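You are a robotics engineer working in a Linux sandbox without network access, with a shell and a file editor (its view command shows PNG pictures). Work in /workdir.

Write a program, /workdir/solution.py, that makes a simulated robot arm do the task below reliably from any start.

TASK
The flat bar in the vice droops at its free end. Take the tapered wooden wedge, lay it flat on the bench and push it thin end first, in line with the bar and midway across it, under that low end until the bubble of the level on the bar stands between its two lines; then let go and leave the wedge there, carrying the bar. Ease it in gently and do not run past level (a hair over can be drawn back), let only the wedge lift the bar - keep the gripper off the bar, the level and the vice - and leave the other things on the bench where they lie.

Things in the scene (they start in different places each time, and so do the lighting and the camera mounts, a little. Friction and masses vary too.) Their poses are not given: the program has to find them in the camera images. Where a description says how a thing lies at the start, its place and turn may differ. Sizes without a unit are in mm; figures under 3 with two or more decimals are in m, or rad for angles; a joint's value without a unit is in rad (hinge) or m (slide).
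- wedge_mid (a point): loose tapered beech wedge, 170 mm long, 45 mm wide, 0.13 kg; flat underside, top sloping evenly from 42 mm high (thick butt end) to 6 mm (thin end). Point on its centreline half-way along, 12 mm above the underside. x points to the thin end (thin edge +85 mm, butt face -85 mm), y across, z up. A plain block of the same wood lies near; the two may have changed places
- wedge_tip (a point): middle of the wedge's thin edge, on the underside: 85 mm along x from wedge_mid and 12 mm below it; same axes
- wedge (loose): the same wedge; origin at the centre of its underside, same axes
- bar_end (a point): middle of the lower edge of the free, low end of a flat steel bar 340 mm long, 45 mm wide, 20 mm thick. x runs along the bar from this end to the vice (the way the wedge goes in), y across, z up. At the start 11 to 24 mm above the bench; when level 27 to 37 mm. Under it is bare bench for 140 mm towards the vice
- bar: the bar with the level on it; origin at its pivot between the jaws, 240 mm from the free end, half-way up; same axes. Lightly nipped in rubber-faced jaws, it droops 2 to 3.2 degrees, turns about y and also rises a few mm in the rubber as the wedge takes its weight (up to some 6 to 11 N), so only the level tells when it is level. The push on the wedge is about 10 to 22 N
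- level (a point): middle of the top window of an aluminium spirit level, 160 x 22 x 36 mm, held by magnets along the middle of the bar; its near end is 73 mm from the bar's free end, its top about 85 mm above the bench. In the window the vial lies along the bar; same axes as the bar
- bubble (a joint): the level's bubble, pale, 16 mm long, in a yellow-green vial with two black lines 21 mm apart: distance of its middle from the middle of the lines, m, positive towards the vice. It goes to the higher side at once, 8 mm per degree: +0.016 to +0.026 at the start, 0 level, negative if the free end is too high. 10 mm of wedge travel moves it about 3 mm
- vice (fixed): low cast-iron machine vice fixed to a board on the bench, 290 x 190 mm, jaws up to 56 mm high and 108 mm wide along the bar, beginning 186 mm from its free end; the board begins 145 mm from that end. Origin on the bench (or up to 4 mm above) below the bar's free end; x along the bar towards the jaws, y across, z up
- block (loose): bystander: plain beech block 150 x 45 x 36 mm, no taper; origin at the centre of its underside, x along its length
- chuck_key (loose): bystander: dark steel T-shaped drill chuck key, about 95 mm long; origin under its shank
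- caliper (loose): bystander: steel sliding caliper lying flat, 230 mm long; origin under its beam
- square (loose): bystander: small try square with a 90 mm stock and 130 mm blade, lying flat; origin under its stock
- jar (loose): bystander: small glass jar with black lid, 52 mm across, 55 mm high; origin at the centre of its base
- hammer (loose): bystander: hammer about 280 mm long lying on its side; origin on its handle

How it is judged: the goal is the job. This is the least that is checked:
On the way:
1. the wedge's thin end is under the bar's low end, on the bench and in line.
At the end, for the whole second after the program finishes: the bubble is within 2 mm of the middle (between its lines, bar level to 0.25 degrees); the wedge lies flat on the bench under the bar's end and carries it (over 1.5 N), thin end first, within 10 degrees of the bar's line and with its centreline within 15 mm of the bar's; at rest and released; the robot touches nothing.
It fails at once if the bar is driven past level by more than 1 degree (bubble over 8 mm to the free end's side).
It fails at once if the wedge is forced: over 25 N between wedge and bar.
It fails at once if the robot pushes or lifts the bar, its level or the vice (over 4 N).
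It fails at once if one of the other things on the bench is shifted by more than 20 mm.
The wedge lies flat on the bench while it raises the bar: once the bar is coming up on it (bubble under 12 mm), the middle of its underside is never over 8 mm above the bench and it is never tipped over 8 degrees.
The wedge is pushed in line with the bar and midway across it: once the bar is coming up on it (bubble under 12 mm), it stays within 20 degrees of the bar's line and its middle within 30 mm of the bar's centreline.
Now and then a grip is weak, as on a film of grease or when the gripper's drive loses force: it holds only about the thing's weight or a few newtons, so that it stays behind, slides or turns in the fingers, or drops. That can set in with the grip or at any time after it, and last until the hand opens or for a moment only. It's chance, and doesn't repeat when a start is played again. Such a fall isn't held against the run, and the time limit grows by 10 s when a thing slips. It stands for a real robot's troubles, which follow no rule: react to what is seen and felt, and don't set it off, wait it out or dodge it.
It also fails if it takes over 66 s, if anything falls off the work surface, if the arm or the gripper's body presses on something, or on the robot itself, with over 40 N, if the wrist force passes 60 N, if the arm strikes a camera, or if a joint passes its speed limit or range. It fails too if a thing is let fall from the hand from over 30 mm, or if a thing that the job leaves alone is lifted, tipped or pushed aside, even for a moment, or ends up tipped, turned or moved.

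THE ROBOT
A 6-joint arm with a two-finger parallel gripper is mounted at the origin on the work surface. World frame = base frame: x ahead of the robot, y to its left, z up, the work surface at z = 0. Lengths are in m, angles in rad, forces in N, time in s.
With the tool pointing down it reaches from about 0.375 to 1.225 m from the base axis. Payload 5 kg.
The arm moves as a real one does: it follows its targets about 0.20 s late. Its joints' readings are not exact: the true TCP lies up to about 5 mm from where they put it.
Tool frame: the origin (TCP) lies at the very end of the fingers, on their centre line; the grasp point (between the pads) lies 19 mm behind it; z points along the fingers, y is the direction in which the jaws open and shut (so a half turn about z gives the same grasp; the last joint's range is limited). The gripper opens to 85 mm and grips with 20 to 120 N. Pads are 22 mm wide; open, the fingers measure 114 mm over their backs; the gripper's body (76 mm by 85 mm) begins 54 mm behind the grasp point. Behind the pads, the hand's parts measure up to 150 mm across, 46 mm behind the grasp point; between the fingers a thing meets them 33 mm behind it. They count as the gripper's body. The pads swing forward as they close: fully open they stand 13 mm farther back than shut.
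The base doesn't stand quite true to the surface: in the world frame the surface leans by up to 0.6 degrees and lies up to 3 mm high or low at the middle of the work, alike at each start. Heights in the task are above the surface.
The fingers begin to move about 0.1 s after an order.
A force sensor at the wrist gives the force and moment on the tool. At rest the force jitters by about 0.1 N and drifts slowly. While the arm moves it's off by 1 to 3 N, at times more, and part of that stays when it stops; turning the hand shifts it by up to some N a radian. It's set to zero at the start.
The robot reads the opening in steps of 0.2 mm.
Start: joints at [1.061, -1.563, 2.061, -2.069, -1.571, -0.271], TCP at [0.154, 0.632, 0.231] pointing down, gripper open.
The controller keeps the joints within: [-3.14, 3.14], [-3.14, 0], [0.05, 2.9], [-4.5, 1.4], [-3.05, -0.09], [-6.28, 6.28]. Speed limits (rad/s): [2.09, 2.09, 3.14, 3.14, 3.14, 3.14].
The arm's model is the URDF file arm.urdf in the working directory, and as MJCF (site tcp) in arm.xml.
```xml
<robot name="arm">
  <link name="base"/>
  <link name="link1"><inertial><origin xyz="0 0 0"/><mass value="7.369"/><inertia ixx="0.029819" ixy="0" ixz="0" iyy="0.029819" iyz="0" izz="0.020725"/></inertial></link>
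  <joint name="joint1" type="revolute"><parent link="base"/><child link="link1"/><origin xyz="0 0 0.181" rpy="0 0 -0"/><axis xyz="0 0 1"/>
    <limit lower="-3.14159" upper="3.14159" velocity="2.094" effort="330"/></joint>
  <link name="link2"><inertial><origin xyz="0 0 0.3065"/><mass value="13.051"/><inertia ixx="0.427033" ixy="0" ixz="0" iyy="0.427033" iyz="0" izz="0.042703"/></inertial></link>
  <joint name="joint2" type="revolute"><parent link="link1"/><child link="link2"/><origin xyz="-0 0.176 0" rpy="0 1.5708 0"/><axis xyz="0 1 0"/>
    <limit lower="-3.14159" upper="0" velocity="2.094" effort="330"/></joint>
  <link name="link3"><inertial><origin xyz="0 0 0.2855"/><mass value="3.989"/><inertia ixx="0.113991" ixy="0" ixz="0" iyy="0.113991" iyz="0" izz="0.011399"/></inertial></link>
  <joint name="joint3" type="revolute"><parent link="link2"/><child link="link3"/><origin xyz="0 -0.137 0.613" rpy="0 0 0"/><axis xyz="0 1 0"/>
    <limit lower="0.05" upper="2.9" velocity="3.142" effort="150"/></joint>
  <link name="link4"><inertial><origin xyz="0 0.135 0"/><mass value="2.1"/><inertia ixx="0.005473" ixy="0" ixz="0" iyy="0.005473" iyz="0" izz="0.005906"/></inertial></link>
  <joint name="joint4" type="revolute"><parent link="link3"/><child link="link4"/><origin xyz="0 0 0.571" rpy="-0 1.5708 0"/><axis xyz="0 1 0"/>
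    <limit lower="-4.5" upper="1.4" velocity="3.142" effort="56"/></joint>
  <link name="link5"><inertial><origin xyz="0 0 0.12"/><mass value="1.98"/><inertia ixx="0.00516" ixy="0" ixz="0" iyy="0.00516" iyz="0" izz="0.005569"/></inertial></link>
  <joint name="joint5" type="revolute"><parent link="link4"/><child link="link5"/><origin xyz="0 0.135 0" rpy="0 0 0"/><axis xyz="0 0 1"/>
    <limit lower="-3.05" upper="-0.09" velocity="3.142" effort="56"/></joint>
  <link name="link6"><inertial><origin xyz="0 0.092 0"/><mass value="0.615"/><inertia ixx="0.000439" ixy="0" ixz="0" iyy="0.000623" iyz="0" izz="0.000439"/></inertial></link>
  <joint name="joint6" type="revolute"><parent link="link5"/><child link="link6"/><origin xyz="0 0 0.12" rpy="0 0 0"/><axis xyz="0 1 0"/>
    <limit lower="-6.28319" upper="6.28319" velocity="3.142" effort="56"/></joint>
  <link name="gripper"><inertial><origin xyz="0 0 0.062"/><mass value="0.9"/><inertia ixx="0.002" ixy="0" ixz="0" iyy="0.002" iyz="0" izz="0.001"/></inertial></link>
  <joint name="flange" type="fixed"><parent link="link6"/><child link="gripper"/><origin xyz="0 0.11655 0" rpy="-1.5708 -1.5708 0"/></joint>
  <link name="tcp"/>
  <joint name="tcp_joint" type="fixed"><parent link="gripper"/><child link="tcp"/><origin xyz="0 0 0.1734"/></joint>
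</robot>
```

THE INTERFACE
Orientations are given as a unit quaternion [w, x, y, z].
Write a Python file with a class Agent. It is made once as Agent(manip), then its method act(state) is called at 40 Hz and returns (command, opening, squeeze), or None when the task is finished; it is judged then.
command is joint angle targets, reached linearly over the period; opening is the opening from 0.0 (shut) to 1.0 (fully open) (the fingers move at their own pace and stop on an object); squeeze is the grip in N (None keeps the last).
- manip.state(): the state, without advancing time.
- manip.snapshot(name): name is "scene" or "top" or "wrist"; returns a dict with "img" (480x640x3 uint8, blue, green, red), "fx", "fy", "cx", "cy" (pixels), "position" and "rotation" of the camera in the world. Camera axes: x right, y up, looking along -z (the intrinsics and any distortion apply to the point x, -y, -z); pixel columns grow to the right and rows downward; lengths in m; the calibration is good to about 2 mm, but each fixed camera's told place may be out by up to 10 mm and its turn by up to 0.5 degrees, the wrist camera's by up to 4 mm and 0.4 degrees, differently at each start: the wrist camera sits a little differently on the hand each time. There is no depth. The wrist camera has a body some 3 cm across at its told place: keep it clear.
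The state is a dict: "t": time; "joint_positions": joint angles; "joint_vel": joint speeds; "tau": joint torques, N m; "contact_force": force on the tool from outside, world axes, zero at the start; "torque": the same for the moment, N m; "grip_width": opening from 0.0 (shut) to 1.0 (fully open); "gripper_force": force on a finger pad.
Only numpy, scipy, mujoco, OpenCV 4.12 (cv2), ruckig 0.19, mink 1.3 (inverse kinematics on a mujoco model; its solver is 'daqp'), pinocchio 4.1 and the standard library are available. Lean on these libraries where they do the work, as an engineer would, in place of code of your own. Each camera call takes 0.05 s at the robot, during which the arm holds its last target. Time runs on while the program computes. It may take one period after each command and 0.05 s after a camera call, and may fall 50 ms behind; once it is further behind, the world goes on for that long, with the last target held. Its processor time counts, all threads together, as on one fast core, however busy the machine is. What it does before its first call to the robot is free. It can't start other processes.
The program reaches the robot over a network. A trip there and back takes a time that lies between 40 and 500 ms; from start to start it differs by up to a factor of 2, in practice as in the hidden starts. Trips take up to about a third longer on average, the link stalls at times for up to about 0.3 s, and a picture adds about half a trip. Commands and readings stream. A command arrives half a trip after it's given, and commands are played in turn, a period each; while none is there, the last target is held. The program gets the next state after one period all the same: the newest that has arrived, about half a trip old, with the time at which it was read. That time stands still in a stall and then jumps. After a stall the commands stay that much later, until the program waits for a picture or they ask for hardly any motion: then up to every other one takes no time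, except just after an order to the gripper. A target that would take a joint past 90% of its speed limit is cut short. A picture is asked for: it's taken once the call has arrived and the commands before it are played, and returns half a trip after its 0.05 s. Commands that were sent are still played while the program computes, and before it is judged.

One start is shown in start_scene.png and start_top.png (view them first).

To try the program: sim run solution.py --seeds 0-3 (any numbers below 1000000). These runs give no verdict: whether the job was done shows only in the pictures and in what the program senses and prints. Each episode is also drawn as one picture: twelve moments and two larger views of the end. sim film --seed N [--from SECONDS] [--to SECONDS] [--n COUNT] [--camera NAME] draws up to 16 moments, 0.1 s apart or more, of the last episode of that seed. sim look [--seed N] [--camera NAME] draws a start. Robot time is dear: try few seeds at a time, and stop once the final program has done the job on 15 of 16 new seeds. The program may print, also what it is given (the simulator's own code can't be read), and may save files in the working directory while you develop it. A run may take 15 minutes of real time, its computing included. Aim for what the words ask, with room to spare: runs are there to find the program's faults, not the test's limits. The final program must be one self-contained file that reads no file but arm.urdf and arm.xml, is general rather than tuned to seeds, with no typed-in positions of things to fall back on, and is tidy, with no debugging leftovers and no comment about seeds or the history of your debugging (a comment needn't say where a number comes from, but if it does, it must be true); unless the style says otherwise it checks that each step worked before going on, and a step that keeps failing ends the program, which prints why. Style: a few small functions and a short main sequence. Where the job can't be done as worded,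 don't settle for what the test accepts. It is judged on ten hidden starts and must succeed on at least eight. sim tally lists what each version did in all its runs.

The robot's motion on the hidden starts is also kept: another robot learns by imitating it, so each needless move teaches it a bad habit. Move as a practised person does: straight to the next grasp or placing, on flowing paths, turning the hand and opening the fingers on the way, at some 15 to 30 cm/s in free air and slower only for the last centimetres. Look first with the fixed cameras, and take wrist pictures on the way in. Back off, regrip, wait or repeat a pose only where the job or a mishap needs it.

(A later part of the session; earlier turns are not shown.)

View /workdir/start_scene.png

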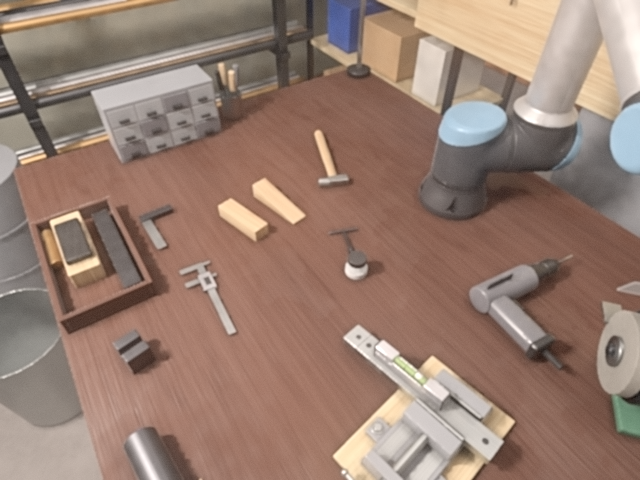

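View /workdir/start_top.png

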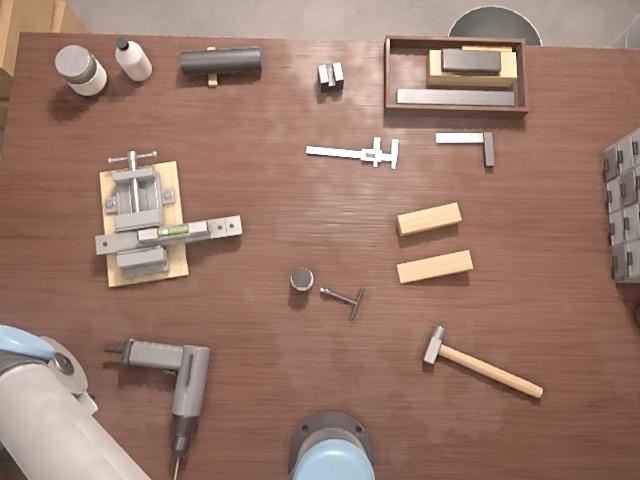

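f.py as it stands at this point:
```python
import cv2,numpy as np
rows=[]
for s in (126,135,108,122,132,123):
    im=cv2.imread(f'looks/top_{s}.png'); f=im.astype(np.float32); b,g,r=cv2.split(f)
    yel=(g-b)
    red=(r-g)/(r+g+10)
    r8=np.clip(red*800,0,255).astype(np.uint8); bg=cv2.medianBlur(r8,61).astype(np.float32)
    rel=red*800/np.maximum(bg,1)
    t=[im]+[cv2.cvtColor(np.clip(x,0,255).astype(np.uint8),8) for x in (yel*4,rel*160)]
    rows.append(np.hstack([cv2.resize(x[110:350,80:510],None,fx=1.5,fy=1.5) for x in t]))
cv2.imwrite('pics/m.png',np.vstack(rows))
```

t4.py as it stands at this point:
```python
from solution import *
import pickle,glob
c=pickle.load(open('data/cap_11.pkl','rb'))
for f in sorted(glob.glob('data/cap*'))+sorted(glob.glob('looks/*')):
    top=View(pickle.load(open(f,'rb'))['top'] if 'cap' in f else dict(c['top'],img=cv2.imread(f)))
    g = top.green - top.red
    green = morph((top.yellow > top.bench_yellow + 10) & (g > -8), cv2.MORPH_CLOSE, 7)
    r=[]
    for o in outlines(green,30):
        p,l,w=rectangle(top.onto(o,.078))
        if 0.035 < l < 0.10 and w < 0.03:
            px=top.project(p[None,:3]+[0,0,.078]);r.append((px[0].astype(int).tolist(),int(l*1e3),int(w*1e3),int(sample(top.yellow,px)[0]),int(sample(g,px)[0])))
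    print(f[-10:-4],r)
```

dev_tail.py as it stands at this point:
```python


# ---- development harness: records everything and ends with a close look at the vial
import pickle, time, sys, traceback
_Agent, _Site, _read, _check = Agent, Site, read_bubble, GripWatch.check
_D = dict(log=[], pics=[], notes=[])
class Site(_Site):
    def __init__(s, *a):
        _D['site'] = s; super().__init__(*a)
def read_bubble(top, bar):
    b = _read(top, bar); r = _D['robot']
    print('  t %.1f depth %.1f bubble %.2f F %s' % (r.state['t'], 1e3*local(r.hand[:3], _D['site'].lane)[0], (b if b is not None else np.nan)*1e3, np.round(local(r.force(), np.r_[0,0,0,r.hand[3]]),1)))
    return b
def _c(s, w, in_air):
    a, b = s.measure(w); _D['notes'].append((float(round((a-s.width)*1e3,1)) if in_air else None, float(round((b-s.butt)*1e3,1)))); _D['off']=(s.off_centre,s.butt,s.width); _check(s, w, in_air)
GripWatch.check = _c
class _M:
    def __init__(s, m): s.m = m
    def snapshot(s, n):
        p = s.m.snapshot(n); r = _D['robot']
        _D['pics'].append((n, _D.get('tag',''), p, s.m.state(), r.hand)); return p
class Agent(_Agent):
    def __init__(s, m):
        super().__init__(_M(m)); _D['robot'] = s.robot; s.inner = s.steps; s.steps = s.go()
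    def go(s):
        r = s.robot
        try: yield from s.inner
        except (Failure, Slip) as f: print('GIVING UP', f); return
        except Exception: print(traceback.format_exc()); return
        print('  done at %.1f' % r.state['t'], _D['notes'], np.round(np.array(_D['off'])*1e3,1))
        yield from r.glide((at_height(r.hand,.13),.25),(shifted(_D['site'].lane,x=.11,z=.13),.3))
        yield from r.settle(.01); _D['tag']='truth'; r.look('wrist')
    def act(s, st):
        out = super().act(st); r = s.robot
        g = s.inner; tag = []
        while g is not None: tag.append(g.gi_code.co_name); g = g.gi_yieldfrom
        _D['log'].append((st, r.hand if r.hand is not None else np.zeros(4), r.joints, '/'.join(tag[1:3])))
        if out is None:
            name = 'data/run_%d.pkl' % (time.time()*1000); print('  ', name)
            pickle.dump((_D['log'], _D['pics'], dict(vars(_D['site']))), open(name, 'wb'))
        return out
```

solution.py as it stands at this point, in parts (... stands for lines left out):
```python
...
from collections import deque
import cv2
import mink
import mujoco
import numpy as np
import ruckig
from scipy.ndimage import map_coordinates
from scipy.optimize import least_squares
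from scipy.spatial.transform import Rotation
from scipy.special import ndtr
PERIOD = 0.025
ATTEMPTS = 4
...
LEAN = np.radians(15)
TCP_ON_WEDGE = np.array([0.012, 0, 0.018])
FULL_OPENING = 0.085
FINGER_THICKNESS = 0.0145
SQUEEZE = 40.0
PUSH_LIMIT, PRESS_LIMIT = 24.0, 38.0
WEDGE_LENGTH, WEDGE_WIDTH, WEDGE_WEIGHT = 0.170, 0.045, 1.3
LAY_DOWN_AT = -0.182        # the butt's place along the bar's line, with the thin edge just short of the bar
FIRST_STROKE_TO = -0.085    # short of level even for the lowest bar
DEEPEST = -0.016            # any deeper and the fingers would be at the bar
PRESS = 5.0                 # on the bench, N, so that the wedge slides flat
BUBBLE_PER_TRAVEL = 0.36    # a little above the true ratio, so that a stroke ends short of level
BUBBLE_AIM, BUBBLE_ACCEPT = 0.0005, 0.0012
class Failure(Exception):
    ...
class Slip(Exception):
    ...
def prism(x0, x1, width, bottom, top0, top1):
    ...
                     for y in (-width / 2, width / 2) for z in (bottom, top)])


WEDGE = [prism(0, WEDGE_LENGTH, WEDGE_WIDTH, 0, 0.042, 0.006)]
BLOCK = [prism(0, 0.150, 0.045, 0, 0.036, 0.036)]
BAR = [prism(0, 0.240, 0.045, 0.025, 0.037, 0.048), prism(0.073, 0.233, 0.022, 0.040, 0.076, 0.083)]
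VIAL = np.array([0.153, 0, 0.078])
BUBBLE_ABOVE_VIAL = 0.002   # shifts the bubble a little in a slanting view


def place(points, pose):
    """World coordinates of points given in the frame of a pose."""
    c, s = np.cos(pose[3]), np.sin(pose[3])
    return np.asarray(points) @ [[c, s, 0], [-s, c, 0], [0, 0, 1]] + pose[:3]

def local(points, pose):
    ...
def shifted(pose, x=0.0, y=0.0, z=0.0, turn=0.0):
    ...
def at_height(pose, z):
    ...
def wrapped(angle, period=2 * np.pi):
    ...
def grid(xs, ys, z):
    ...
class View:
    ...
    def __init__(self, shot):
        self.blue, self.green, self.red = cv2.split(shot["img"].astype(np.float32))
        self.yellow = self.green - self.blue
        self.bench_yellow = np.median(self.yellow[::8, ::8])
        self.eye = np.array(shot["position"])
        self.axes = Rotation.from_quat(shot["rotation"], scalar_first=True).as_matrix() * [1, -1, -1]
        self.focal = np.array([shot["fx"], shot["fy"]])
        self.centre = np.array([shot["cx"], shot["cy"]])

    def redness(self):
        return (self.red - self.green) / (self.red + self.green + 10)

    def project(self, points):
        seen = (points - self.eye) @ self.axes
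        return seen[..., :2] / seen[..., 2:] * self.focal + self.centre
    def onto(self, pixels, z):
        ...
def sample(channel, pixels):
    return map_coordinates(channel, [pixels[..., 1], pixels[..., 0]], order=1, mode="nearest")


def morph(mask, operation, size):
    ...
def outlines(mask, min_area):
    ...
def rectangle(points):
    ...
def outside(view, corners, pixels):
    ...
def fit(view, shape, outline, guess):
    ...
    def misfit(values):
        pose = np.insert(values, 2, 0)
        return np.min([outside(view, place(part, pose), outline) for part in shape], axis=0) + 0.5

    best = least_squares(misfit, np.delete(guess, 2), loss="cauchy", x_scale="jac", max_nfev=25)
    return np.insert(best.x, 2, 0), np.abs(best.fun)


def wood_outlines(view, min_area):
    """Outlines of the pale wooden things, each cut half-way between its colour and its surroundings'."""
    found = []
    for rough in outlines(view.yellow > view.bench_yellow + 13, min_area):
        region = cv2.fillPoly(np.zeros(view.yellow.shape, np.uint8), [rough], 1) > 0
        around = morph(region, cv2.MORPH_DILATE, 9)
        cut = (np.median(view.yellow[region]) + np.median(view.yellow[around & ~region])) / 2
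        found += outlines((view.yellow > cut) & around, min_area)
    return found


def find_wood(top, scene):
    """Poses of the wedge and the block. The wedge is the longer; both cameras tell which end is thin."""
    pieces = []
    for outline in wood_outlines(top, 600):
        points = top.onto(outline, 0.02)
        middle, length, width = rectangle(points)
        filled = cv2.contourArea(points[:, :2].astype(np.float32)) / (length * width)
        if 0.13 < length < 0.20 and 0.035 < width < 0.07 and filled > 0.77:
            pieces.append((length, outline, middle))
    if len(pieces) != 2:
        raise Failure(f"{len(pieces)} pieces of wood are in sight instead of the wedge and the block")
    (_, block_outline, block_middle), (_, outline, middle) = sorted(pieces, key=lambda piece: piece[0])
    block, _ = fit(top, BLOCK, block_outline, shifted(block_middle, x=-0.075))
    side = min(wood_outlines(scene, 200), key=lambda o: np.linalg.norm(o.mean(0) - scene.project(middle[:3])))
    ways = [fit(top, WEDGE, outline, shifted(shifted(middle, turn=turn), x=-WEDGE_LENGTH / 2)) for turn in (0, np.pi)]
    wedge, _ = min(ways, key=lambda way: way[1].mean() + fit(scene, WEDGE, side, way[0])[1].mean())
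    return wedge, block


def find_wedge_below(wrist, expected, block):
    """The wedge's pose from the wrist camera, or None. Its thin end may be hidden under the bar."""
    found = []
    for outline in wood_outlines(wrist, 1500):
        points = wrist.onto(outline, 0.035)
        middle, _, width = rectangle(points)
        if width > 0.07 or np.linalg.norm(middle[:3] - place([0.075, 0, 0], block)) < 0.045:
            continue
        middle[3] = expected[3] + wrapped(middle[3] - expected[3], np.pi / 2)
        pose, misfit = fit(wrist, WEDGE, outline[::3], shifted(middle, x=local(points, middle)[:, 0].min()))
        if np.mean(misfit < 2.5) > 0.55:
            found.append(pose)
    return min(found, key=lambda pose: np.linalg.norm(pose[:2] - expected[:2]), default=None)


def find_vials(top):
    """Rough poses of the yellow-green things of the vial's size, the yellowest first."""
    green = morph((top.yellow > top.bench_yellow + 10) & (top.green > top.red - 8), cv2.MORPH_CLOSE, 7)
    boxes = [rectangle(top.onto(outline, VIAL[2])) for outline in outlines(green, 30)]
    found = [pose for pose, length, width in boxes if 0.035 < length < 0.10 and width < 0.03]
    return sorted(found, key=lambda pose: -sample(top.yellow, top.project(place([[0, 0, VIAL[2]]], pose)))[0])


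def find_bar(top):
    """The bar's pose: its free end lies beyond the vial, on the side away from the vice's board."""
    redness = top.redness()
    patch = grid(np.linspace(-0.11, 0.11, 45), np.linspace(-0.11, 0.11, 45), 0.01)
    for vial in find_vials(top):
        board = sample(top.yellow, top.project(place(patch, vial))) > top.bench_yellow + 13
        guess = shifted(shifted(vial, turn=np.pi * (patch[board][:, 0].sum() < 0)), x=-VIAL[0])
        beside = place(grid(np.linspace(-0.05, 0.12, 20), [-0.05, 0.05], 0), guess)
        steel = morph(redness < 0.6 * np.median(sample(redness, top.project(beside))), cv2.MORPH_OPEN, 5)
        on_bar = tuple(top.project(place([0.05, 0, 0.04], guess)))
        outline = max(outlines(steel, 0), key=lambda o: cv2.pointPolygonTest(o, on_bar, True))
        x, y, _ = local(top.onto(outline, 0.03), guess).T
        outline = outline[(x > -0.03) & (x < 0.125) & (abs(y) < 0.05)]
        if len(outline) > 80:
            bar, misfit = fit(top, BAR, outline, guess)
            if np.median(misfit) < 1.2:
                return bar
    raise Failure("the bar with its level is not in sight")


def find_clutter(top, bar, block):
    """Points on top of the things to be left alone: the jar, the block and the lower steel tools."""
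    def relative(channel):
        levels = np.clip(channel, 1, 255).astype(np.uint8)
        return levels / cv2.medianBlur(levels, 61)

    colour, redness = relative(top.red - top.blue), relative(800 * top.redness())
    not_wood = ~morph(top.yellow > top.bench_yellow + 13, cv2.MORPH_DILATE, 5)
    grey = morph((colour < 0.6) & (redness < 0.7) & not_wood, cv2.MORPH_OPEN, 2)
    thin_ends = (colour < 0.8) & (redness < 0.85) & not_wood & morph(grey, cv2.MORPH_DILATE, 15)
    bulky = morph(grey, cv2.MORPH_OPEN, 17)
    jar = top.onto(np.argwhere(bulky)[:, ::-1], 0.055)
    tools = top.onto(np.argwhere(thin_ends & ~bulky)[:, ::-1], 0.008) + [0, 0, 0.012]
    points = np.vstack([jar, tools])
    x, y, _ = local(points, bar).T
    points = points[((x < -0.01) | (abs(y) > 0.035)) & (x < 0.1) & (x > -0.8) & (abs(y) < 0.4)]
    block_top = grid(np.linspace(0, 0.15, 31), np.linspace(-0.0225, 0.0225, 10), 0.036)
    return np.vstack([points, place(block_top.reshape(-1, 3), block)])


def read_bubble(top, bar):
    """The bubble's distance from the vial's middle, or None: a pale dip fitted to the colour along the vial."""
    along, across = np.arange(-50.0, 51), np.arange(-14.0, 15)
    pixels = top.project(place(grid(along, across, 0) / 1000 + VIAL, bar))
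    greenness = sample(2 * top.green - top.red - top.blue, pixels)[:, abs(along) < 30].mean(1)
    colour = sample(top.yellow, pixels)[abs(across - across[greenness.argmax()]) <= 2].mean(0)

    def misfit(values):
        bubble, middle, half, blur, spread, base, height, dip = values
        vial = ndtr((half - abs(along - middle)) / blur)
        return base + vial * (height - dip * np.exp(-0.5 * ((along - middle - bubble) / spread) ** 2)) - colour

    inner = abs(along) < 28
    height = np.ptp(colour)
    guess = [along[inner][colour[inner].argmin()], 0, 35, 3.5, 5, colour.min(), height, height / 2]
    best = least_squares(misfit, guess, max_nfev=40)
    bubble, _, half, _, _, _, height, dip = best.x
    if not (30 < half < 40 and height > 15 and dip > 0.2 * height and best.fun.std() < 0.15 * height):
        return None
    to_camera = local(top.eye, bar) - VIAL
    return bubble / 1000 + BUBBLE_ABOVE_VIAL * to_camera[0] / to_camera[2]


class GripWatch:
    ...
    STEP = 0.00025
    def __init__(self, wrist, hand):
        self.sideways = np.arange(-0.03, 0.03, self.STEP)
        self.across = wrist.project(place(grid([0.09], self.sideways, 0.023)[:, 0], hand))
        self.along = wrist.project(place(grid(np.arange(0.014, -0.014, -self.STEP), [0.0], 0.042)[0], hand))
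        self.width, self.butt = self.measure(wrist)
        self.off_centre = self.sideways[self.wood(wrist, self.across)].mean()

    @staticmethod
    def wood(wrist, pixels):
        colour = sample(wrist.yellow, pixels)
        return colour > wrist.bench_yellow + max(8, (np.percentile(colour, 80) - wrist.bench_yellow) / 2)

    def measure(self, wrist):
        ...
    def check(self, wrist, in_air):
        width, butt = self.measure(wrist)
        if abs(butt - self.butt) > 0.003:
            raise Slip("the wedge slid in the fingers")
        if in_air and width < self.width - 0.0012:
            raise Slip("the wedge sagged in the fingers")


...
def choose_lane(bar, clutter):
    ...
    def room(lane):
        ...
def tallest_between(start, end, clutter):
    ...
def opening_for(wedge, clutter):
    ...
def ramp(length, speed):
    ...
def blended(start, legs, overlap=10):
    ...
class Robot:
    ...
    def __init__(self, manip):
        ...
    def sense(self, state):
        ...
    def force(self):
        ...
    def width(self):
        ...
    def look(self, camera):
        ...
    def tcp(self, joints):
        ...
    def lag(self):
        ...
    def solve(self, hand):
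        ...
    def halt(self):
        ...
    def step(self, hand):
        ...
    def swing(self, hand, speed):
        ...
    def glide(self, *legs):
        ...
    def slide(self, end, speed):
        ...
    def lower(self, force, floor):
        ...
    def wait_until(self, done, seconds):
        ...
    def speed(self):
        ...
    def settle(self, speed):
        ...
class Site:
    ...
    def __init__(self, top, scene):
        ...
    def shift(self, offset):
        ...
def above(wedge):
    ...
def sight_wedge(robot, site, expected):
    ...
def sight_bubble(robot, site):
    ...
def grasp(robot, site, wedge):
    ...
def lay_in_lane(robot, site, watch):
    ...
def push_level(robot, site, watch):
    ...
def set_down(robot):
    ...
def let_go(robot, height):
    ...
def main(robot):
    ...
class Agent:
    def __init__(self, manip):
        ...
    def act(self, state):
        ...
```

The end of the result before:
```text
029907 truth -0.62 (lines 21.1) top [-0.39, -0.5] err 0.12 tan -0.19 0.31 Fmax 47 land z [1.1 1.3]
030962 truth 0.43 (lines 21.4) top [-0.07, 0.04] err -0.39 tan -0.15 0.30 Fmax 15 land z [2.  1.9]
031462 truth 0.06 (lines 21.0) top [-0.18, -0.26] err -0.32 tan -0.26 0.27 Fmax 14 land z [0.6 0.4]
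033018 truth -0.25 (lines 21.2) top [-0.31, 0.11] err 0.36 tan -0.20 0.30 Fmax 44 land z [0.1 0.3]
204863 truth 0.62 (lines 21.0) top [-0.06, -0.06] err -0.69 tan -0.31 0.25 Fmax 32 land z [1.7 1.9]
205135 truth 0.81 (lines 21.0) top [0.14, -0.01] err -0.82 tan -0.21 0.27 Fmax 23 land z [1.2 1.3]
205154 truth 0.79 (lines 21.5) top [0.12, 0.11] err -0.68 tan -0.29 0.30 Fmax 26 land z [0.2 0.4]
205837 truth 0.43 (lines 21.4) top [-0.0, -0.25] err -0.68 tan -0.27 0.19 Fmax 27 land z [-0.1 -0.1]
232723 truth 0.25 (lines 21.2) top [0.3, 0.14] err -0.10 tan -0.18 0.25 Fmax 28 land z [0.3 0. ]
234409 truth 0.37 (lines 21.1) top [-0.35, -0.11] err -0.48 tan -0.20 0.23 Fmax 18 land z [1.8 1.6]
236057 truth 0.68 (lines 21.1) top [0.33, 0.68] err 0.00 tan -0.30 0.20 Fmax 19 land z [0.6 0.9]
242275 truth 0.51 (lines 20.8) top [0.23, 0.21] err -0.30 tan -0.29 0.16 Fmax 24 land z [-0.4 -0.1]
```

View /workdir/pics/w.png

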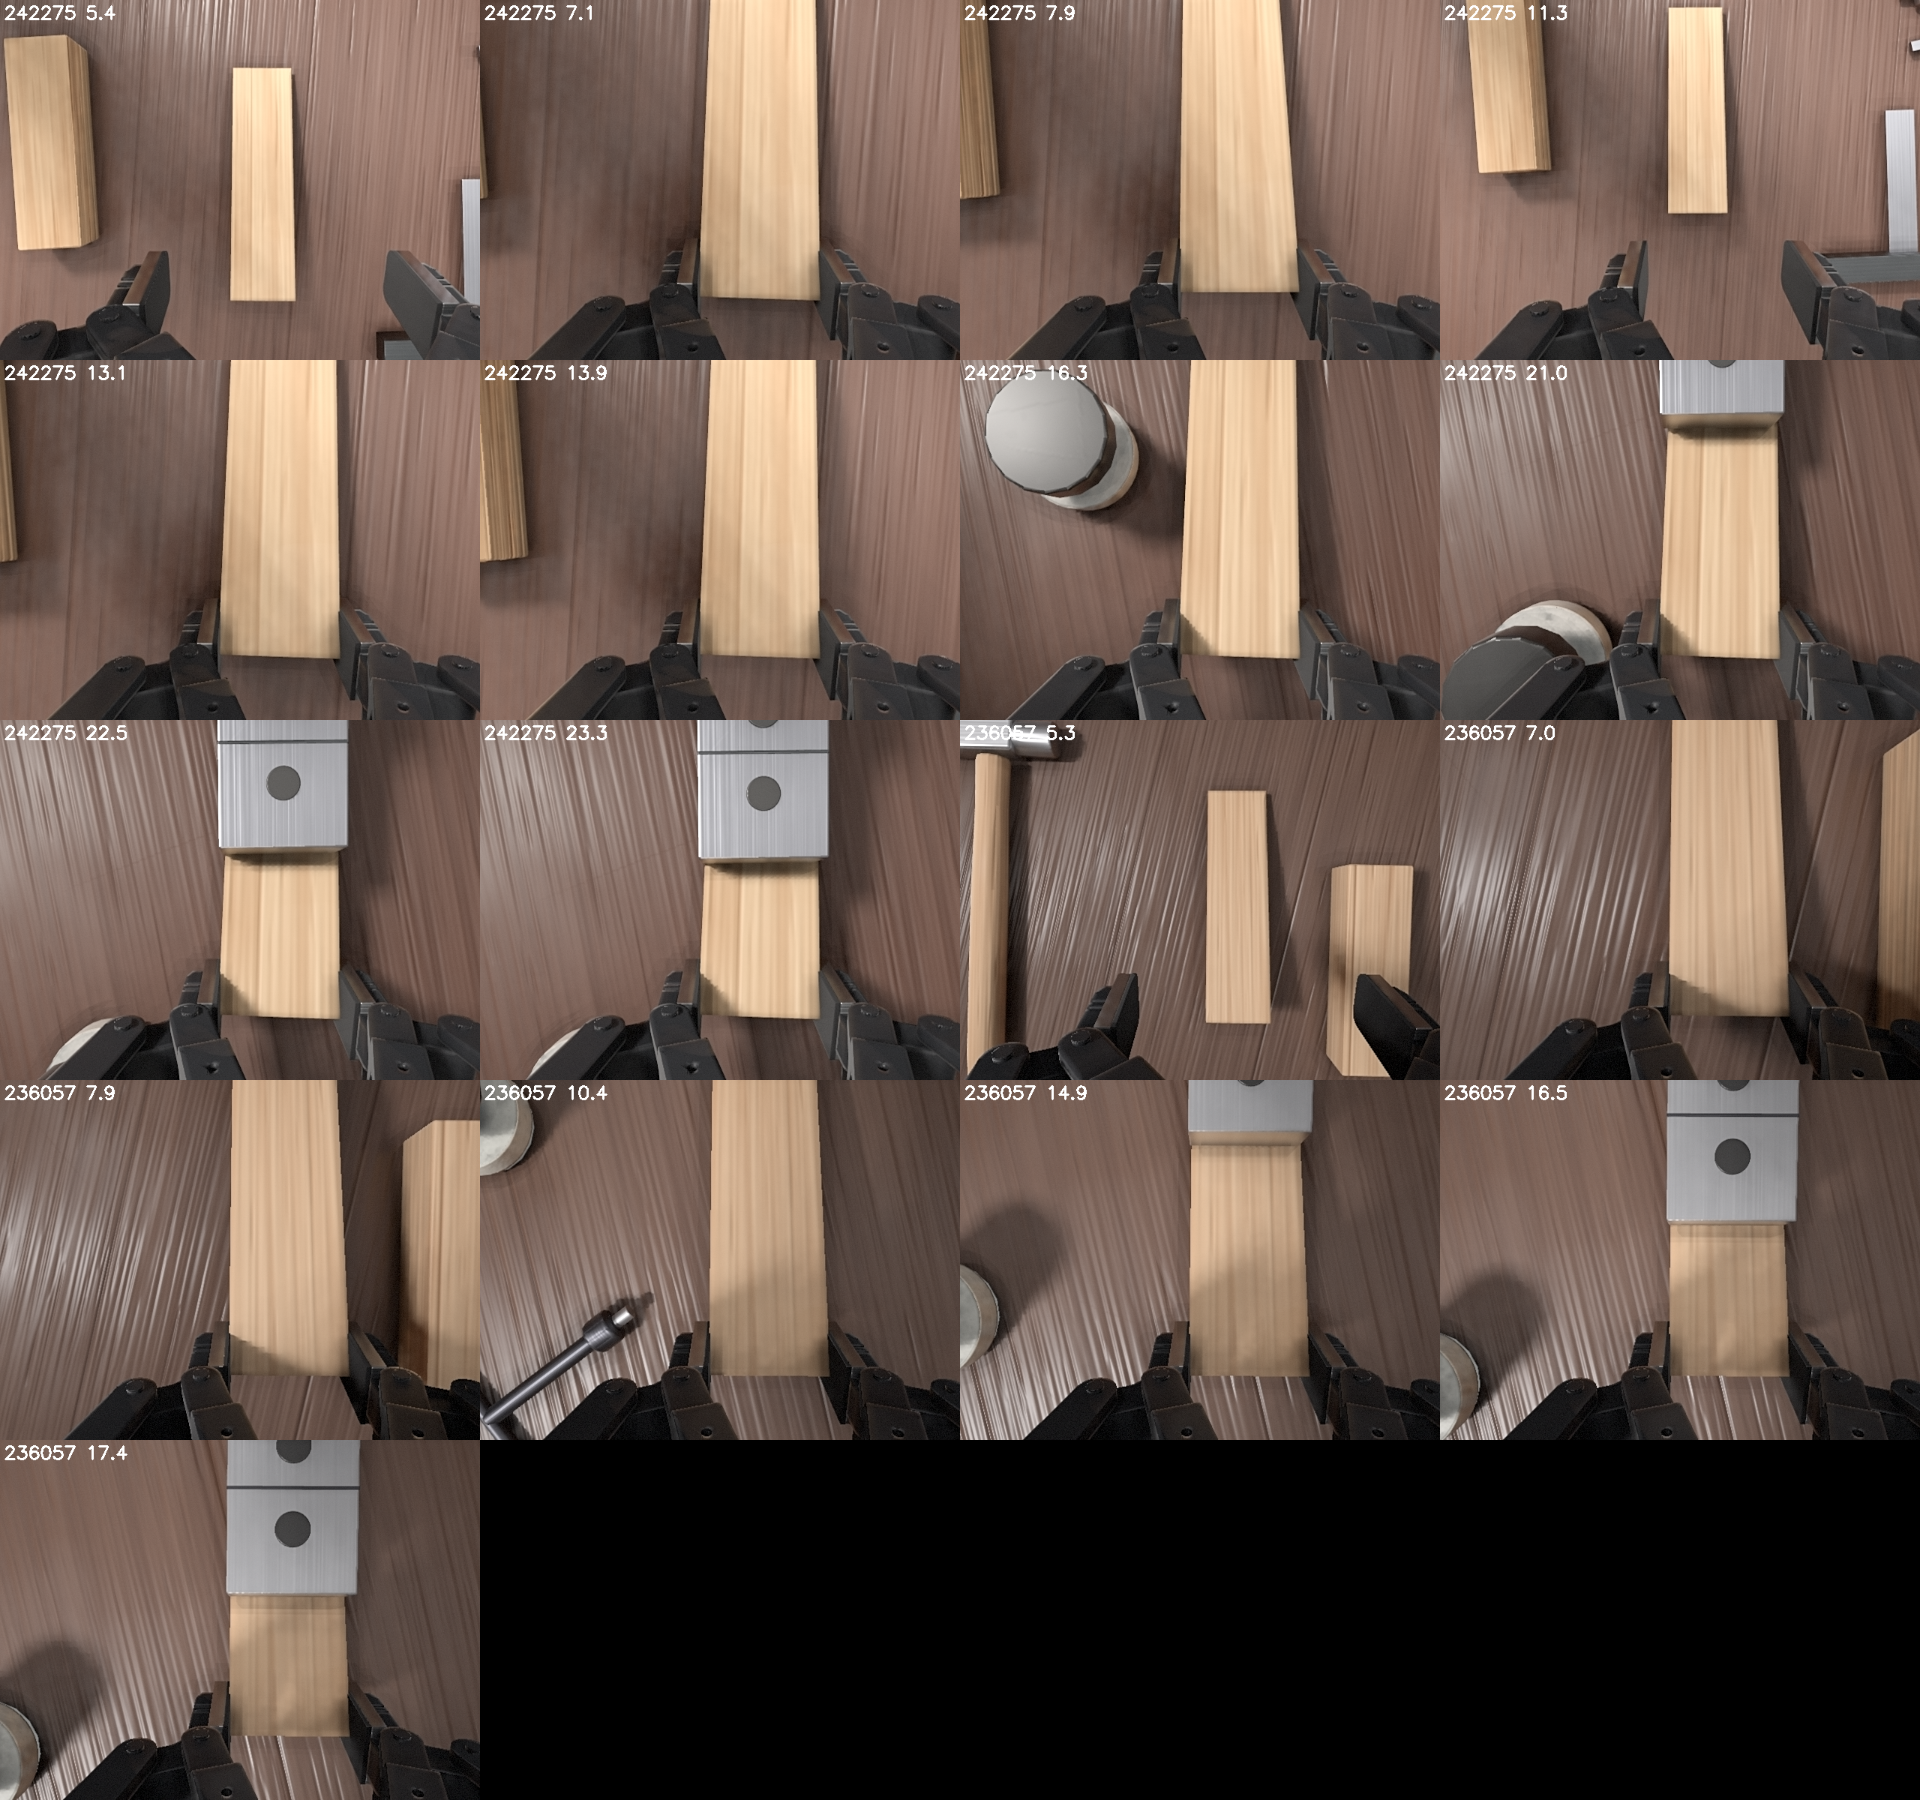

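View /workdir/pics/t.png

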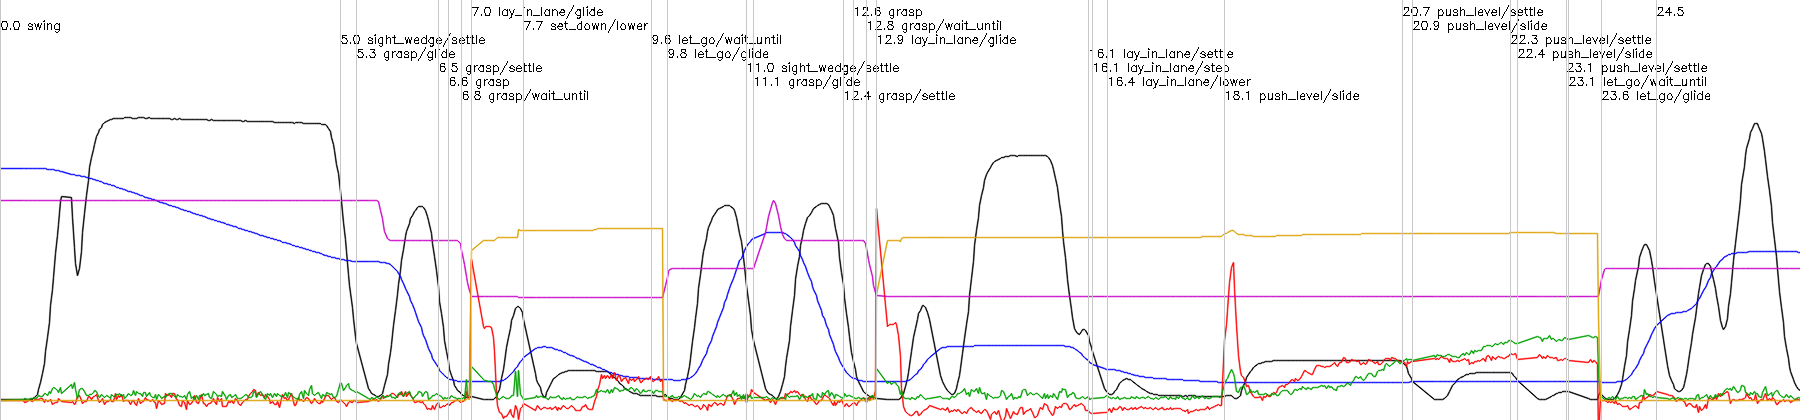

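```bash
cd /workdir; cat > t5.py <<'E'
from solution import *
import pickle,glob
np.set_printoptions(precision=0,suppress=True,linewidth=220)
for f in sorted(glob.glob('data/run_*')):
    log,pics,site=pickle.load(open(f,'rb'))
    ws=[p for p in pics if p[0]=='wrist' and p[1]!='truth' and p[3]['grip_width']<.6]
    g=GripWatch(View(ws[0][2]),ws[0][4])
    print(f[-10:-4])
    for p in ws[::2]:
        v=View(p[2]);y=sample(v.yellow,g.along)[::8];r=sample(v.red-v.green,g.along)[::8]
        print('   ',int(v.bench_yellow),int(np.median(v.red-v.green)),y,np.degrees(np.arctan2(y,r)))
E
python t5.py
```

```text
029907
    9 21 [27. 27. 27. 26. 26. 26. 26. 14.  7.  7.  7.  7.  8.  8.] [40. 41. 41. 40. 40. 40. 41. 36. 26. 25. 24. 24. 24. 27.]
    10 22 [27. 27. 27. 26. 26. 26. 26. 15.  6.  5.  6.  6.  6.  7.] [41. 41. 41. 40. 40. 40. 42. 35. 25. 22. 24. 22. 23. 26.]
    9 21 [27. 27. 27. 26. 27. 26. 25. 15.  6.  6.  6.  6.  6.  7.] [41. 41. 40. 40. 41. 41. 40. 36. 23. 24. 24. 22. 22. 24.]
030962
    10 24 [31. 30. 30. 31. 30. 31. 31. 17.  4.  5.  5.  5.  5.  5.] [47. 46. 46. 47. 46. 46. 47. 40. 17. 20. 21. 20. 20. 19.]
    10 24 [29. 29. 29. 29. 29. 30. 28. 16.  5.  5.  5.  5.  5.  5.] [47. 47. 47. 47. 46. 48. 46. 40. 21. 23. 20. 21. 20. 18.]
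    10 24 [30. 31. 31. 31. 31. 30. 30. 18.  5.  4.  4.  5.  4.  4.] [45. 46. 47. 47. 47. 47. 46. 43. 23. 20. 20. 23. 18. 19.]
031462
    9 24 [31. 32. 32. 32. 32. 31. 31.  9.  4.  4.  5.  4.  4.  4.] [43. 43. 43. 43. 43. 42. 43. 29. 18. 18. 20. 17. 19. 18.]
    7 19 [34. 34. 34. 34. 34. 34. 33. 11.  4.  3.  4.  5.  5.  4.] [43. 43. 44. 44. 43. 43. 44. 36. 22. 18. 20. 22. 22. 17.]
033018
    10 24 [34. 34. 34. 34. 34. 33. 32. 17.  6.  6.  6.  5.  6.  5.] [44. 44. 44. 45. 45. 43. 44. 38. 22. 24. 23. 20. 22. 19.]
    10 25 [36. 36. 36. 36. 36. 35. 35. 19.  5.  6.  5.  5.  5.  5.] [44. 44. 44. 44. 44. 44. 45. 38. 21. 23. 20. 20. 20. 22.]
    10 25 [35. 36. 36. 35. 36. 36. 35. 20.  5.  5.  5.  5.  5.  5.] [44. 44. 44. 43. 44. 44. 44. 40. 20. 21. 20. 20. 21. 22.]
204863
    10 22 [30. 31. 30. 30. 30. 30. 29. 12.  7.  8.  8.  9.  8.  8.] [50. 51. 50. 50. 50. 51. 52. 38. 23. 26. 25. 28. 25. 26.]
    10 22 [31. 31. 31. 30. 31. 31. 30. 12.  5.  6.  6.  6.  7.  8.] [50. 50. 51. 49. 50. 51. 50. 36. 23. 26. 25. 25. 26. 24.]
    10 21 [31. 32. 31. 31. 31. 32. 31. 13.  6.  7.  7.  7.  7.  9.] [49. 50. 50. 50. 50. 51. 51. 38. 23. 25. 27. 24. 21. 24.]
205135
    8 22 [29. 28. 28. 27. 24. 20.  8.  7.  7.  7.  7.  7.  6.  7.] [43. 43. 43. 44. 43. 44. 29. 25. 23. 22. 21. 21. 19. 20.]
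    9 23 [20. 19. 19. 18. 18. 18.  9.  9.  8.  9.  9.  9.  9.  8.] [44. 43. 43. 42. 42. 43. 22. 21. 19. 21. 20. 20. 20. 19.]
    7 19 [20. 20. 19. 19. 19. 18.  9.  8.  9.  8.  9.  9.  9.  8.] [42. 42. 42. 43. 43. 43. 22. 20. 21. 19. 20. 21. 21. 19.]
205154
    12 26 [31. 31. 32. 32. 32. 31. 31. 13. 11. 12. 13. 12. 12. 13.] [47. 48. 48. 48. 48. 47. 49. 29. 24. 24. 25. 23. 24. 25.]
    11 24 [32. 32. 31. 31. 31. 30. 29. 13.  9. 10. 10. 10.  9.  9.] [48. 48. 48. 48. 49. 48. 49. 34. 24. 25. 24. 24. 23. 24.]
    10 22 [32. 32. 31. 31. 30. 29. 28. 14.  9.  9. 10.  9.  9.  9.] [49. 49. 48. 47. 48. 47. 49. 34. 24. 23. 24. 23. 24. 22.]
205837
    9 21 [29. 29. 29. 29. 29. 28. 28. 17.  4.  5.  5.  7.  7.  8.] [42. 42. 42. 43. 42. 42. 42. 41. 22. 19. 19. 23. 22. 24.]
    8 19 [30. 29. 28. 26. 24. 21. 21. 15.  9. 10. 10.  9. 10. 10.] [43. 42. 42. 42. 43. 42. 43. 34. 23. 24. 24. 22. 23. 23.]
    8 19 [29. 26. 26. 26. 25. 25. 26. 18.  7.  7.  9. 10.  9. 10.] [42. 41. 42. 42. 41. 42. 42. 38. 23. 22. 23. 24. 23. 23.]
232723
    11 28 [31. 31. 30. 30. 30. 30. 30. 28. 12. 11. 11. 10. 10. 10.] [42. 42. 41. 40. 41. 41. 41. 41. 30. 28. 28. 25. 25. 25.]
    10 25 [29. 29. 29. 29. 29. 29. 30. 27. 11. 10. 10. 10.  9.  9.] [41. 41. 41. 41. 41. 41. 42. 41. 31. 28. 27. 27. 24. 24.]
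    9 24 [30. 30. 30. 30. 30. 30. 31. 29. 12.  9. 10.  9.  9.  8.] [41. 41. 41. 41. 41. 41. 42. 41. 32. 28. 30. 26. 27. 24.]
234409
    11 28 [24. 24. 23. 23. 23. 22. 23. 12. 11. 11. 11. 11. 11. 11.] [44. 43. 42. 42. 43. 43. 43. 22. 21. 20. 21. 21. 20. 21.]
    10 25 [23. 22. 21. 20. 20. 21. 24. 12. 11. 11. 11. 12. 12. 11.] [43. 42. 42. 42. 42. 43. 43. 22. 20. 20. 20. 21. 22. 20.]
    11 27 [25. 25. 25. 24. 23. 25. 26. 12. 11. 11. 12. 12. 12. 12.] [42. 43. 43. 43. 42. 43. 43. 23. 21. 21. 21. 21. 21. 21.]
    11 27 [25. 24. 24. 24. 23. 24. 26. 12. 12. 12. 12. 12. 12. 12.] [43. 43. 42. 43. 42. 42. 42. 23. 22. 21. 21. 21. 21. 21.]
236057
    8 19 [28. 27. 27. 25. 20. 17. 11.  3.  4.  5.  6.  7.  6.  7.] [43. 43. 44. 44. 41. 41. 35. 18. 21. 22. 22. 23. 20. 22.]
    8 18 [24. 24. 24. 23. 22. 21. 15.  8.  7.  8.  8.  7.  8.  8.] [43. 43. 43. 42. 42. 42. 36. 23. 22. 25. 23. 22. 23. 24.]
    7 17 [27. 26. 24. 23. 23. 24. 20.  9.  9.  9.  9.  8.  6.  5.] [42. 42. 42. 42. 42. 42. 38. 23. 23. 22. 23. 23. 19. 20.]
242275
    9 23 [34. 34. 34. 33. 34. 34. 32.  7.  5.  6.  5.  6.  6.  5.] [48. 48. 47. 47. 47. 46. 47. 25. 20. 22. 20. 23. 23. 19.]
    10 23 [33. 34. 34. 34. 34. 34. 26.  5.  5.  5.  6.  5.  5.  6.] [47. 47. 47. 47. 47. 47. 46. 21. 21. 20. 23. 19. 19. 22.]
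    9 23 [36. 36. 36. 37. 37. 36. 29.  6.  6.  6.  6.  7.  7.  7.] [47. 48. 47. 48. 48. 47. 46. 22. 21. 21. 20. 22. 21. 22.]
    9 22 [36. 37. 36. 36. 36. 36. 31.  5.  5.  5.  5.  5.  5.  5.] [47. 47. 47. 47. 47. 47. 47. 22. 21. 20. 21. 21. 21. 22.]
```

```bash
cd /workdir; cp solution.py old.py; python - <<'E'
s=open('solution.py').read()
def rep(a,b):
    global s
    assert s.count(a)==1,a
    s=s.replace(a,b)
def sect(a,b,new):
    global s
    i=s.index(a);j=s.index(b,i);s=s[:i]+new+s[j:]
rep("BUBBLE_ABOVE_VIAL = 0.002   # shifts the bubble a little in a slanting view\n","")
rep('''    to_camera = local(top.eye, bar) - VIAL
    return bubble / 1000 + BUBBLE_ABOVE_VIAL * to_camera[0] / to_camera[2]
''','''    return bubble / 1000
''')
rep("        self.bench_yellow = np.median(self.yellow[::8, ::8])\n","")
rep('''    def redness(self):''','''    def wood(self):
        """Mask of what has a yellower hue than the bench, which holds in shadow and in glare."""
        hue, coloured = np.arctan2(self.yellow, self.red - self.green), self.red - self.blue > 18
        bench = np.median(hue[::8, ::8][coloured[::8, ::8]])
        return morph(coloured & (hue > bench + np.radians(12)), cv2.MORPH_OPEN, 3)

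    def redness(self):''')
sect("def wood_outlines","def find_wood","")
rep("wood_outlines(top, 600)","outlines(top.wood(), 600)")
rep("wood_outlines(scene, 200)","outlines(scene.wood(), 200)")
rep("wood_outlines(wrist, 1500)","outlines(wrist.wood(), 1500)")
rep("(top.yellow > top.bench_yellow + 10)","(top.yellow > np.median(top.yellow) + 10)")
rep("    redness = top.redness()\n","    redness, wood = top.redness(), top.wood()\n")
rep("sample(top.yellow, top.project(place(patch, vial))) > top.bench_yellow + 13","sample(wood, top.project(place(patch, vial))) > 0.5")
rep("~morph(top.yellow > top.bench_yellow + 13, cv2.MORPH_DILATE, 5)","~morph(top.wood(), cv2.MORPH_DILATE, 3)")
rep("[pixels[..., 1], pixels[..., 0]], order=1,","[pixels[..., 1], pixels[..., 0]], float, order=1,")
sect("        self.sideways =","    def check",'''        sideways = np.arange(-0.03, 0.03, self.STEP)
        self.across = wrist.project(place(grid([0.09], sideways, 0.023)[:, 0], hand))
        self.along = wrist.project(place(grid(np.arange(-0.014, 0.014, self.STEP), [0.0], 0.042)[0], hand))
        wood = wrist.wood()
        self.width, self.butt = self.measure(wood)
        self.off_centre = np.average(sideways, weights=sample(wood, self.across) + 1e-9)

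    def measure(self, wood):
        return [sample(wood, line).sum() * self.STEP for line in (self.across, self.along)]

''')
rep("width, butt = self.measure(wrist)","width, butt = self.measure(wrist.wood())")
open('solution.py','w').write(s)
E
sed -i 's/a, b = s.measure(w)/a, b = s.measure(w.wood())/' dev_tail.py
cat > t6.py <<'E'
from solution import *
import old,pickle,glob,time
np.set_printoptions(precision=1,suppress=True,linewidth=220)
K=np.array([1e3,1e3,1e3,57.3]);ims=[]
for f in sorted(glob.glob('data/run_*')):
    log,pics,site=pickle.load(open(f,'rb'))
    top,sc=View(pics[0][2]),View(pics[1][2]);s=Site(top,sc);so=old.Site(old.View(pics[0][2]),old.View(pics[1][2]))
    v=View(pics[2][2]);t=time.time();w=find_wedge_below(v,s.wedge,s.block);t=time.time()-t;wo=old.find_wedge_below(old.View(pics[2][2]),s.wedge,s.block)
    ws=[p for p in pics if p[0]=='wrist' and p[1]!='truth' and p[3]['grip_width']<.6]
    g=GripWatch(View(ws[0][2]),ws[0][4]);M=np.array([g.measure(View(p[2]).wood()) for p in ws])*1e3
    print(f[-10:-4],'top-old',(s.wedge-so.wedge)*K,'lane',(s.lane-so.lane)*K,'w-top',(w-s.wedge)*K,'w-old',(w-wo)*K,'%.3f'%t,M[:3,0],M[:,1])
    for vv in(top,sc,v,View(ws[-1][2])): ims.append(cv2.resize(np.where(vv.wood()[...,None],[0,255,0],np.dstack([vv.blue,vv.green,vv.red])).astype(np.uint8),(320,240),interpolation=cv2.INTER_AREA))
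cv2.imwrite('pics/m.png',np.vstack([np.hstack(ims[i:i+6]) for i in range(0,48,6)]))
c=pickle.load(open('data/cap_11.pkl','rb'))
for f in sorted(glob.glob('looks/*')):
    top=View(dict(c['top'],img=cv2.imread(f)));L=[]
    for outline in outlines(top.wood(), 600):
        points = top.onto(outline, 0.02)
        m, length, width = rectangle(points)
        filled = cv2.contourArea(points[:, :2].astype(np.float32)) / (length * width)
        if 0.12 < length < 0.22 and 0.03 < width < 0.08 and filled>.6: L.append((round(length*1e3),round(width*1e3),round(filled,2)))
    b=find_bar(top)
    try: l=round(np.degrees(choose_lane(b,find_clutter(top,b,np.array([2,2,0,0.])))[3]-b[3]),1)
    except Failure: l='blocked'
    print(f[-7:-4],sorted(L),l,end=' | ')
E
python t6.py
```

View /workdir/pics/m.png

```text
029907 top-old [ 0.5 -0.7  0.   0.3] lane [0. 0. 0. 0.] w-top [-6.2 -3.4  0.  -1.3] w-old [ 0.4 -0.2  0.   0.1] 0.011 [44.7 44.8 43.6] [13.9 13.7 13.7 14.2 13.9]
030962 top-old [-1.1 -0.6  0.  -0.2] lane [0. 0. 0. 0.] w-top [-1.2  5.3  0.  -0.2] w-old [ 0.3 -0.7  0.   0. ] 0.017 [45.9 45.8 45.9] [14.3 13.9 14.2 14.5 14.3 14.3]
Traceback (most recent call last):
  File "/workdir/t6.py", line 11, in <module>
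    print(f[-10:-4],'top-old',(s.wedge-so.wedge)*K,'lane',(s.lane-so.lane)*K,'w-top',(w-s.wedge)*K,'w-old',(w-wo)*K,'%.3f'%t,M[:3,0],M[:,1])
                                                                                      ~^~~~~~~~
TypeError: unsupported operand type(s) for -: 'NoneType' and 'float'
```

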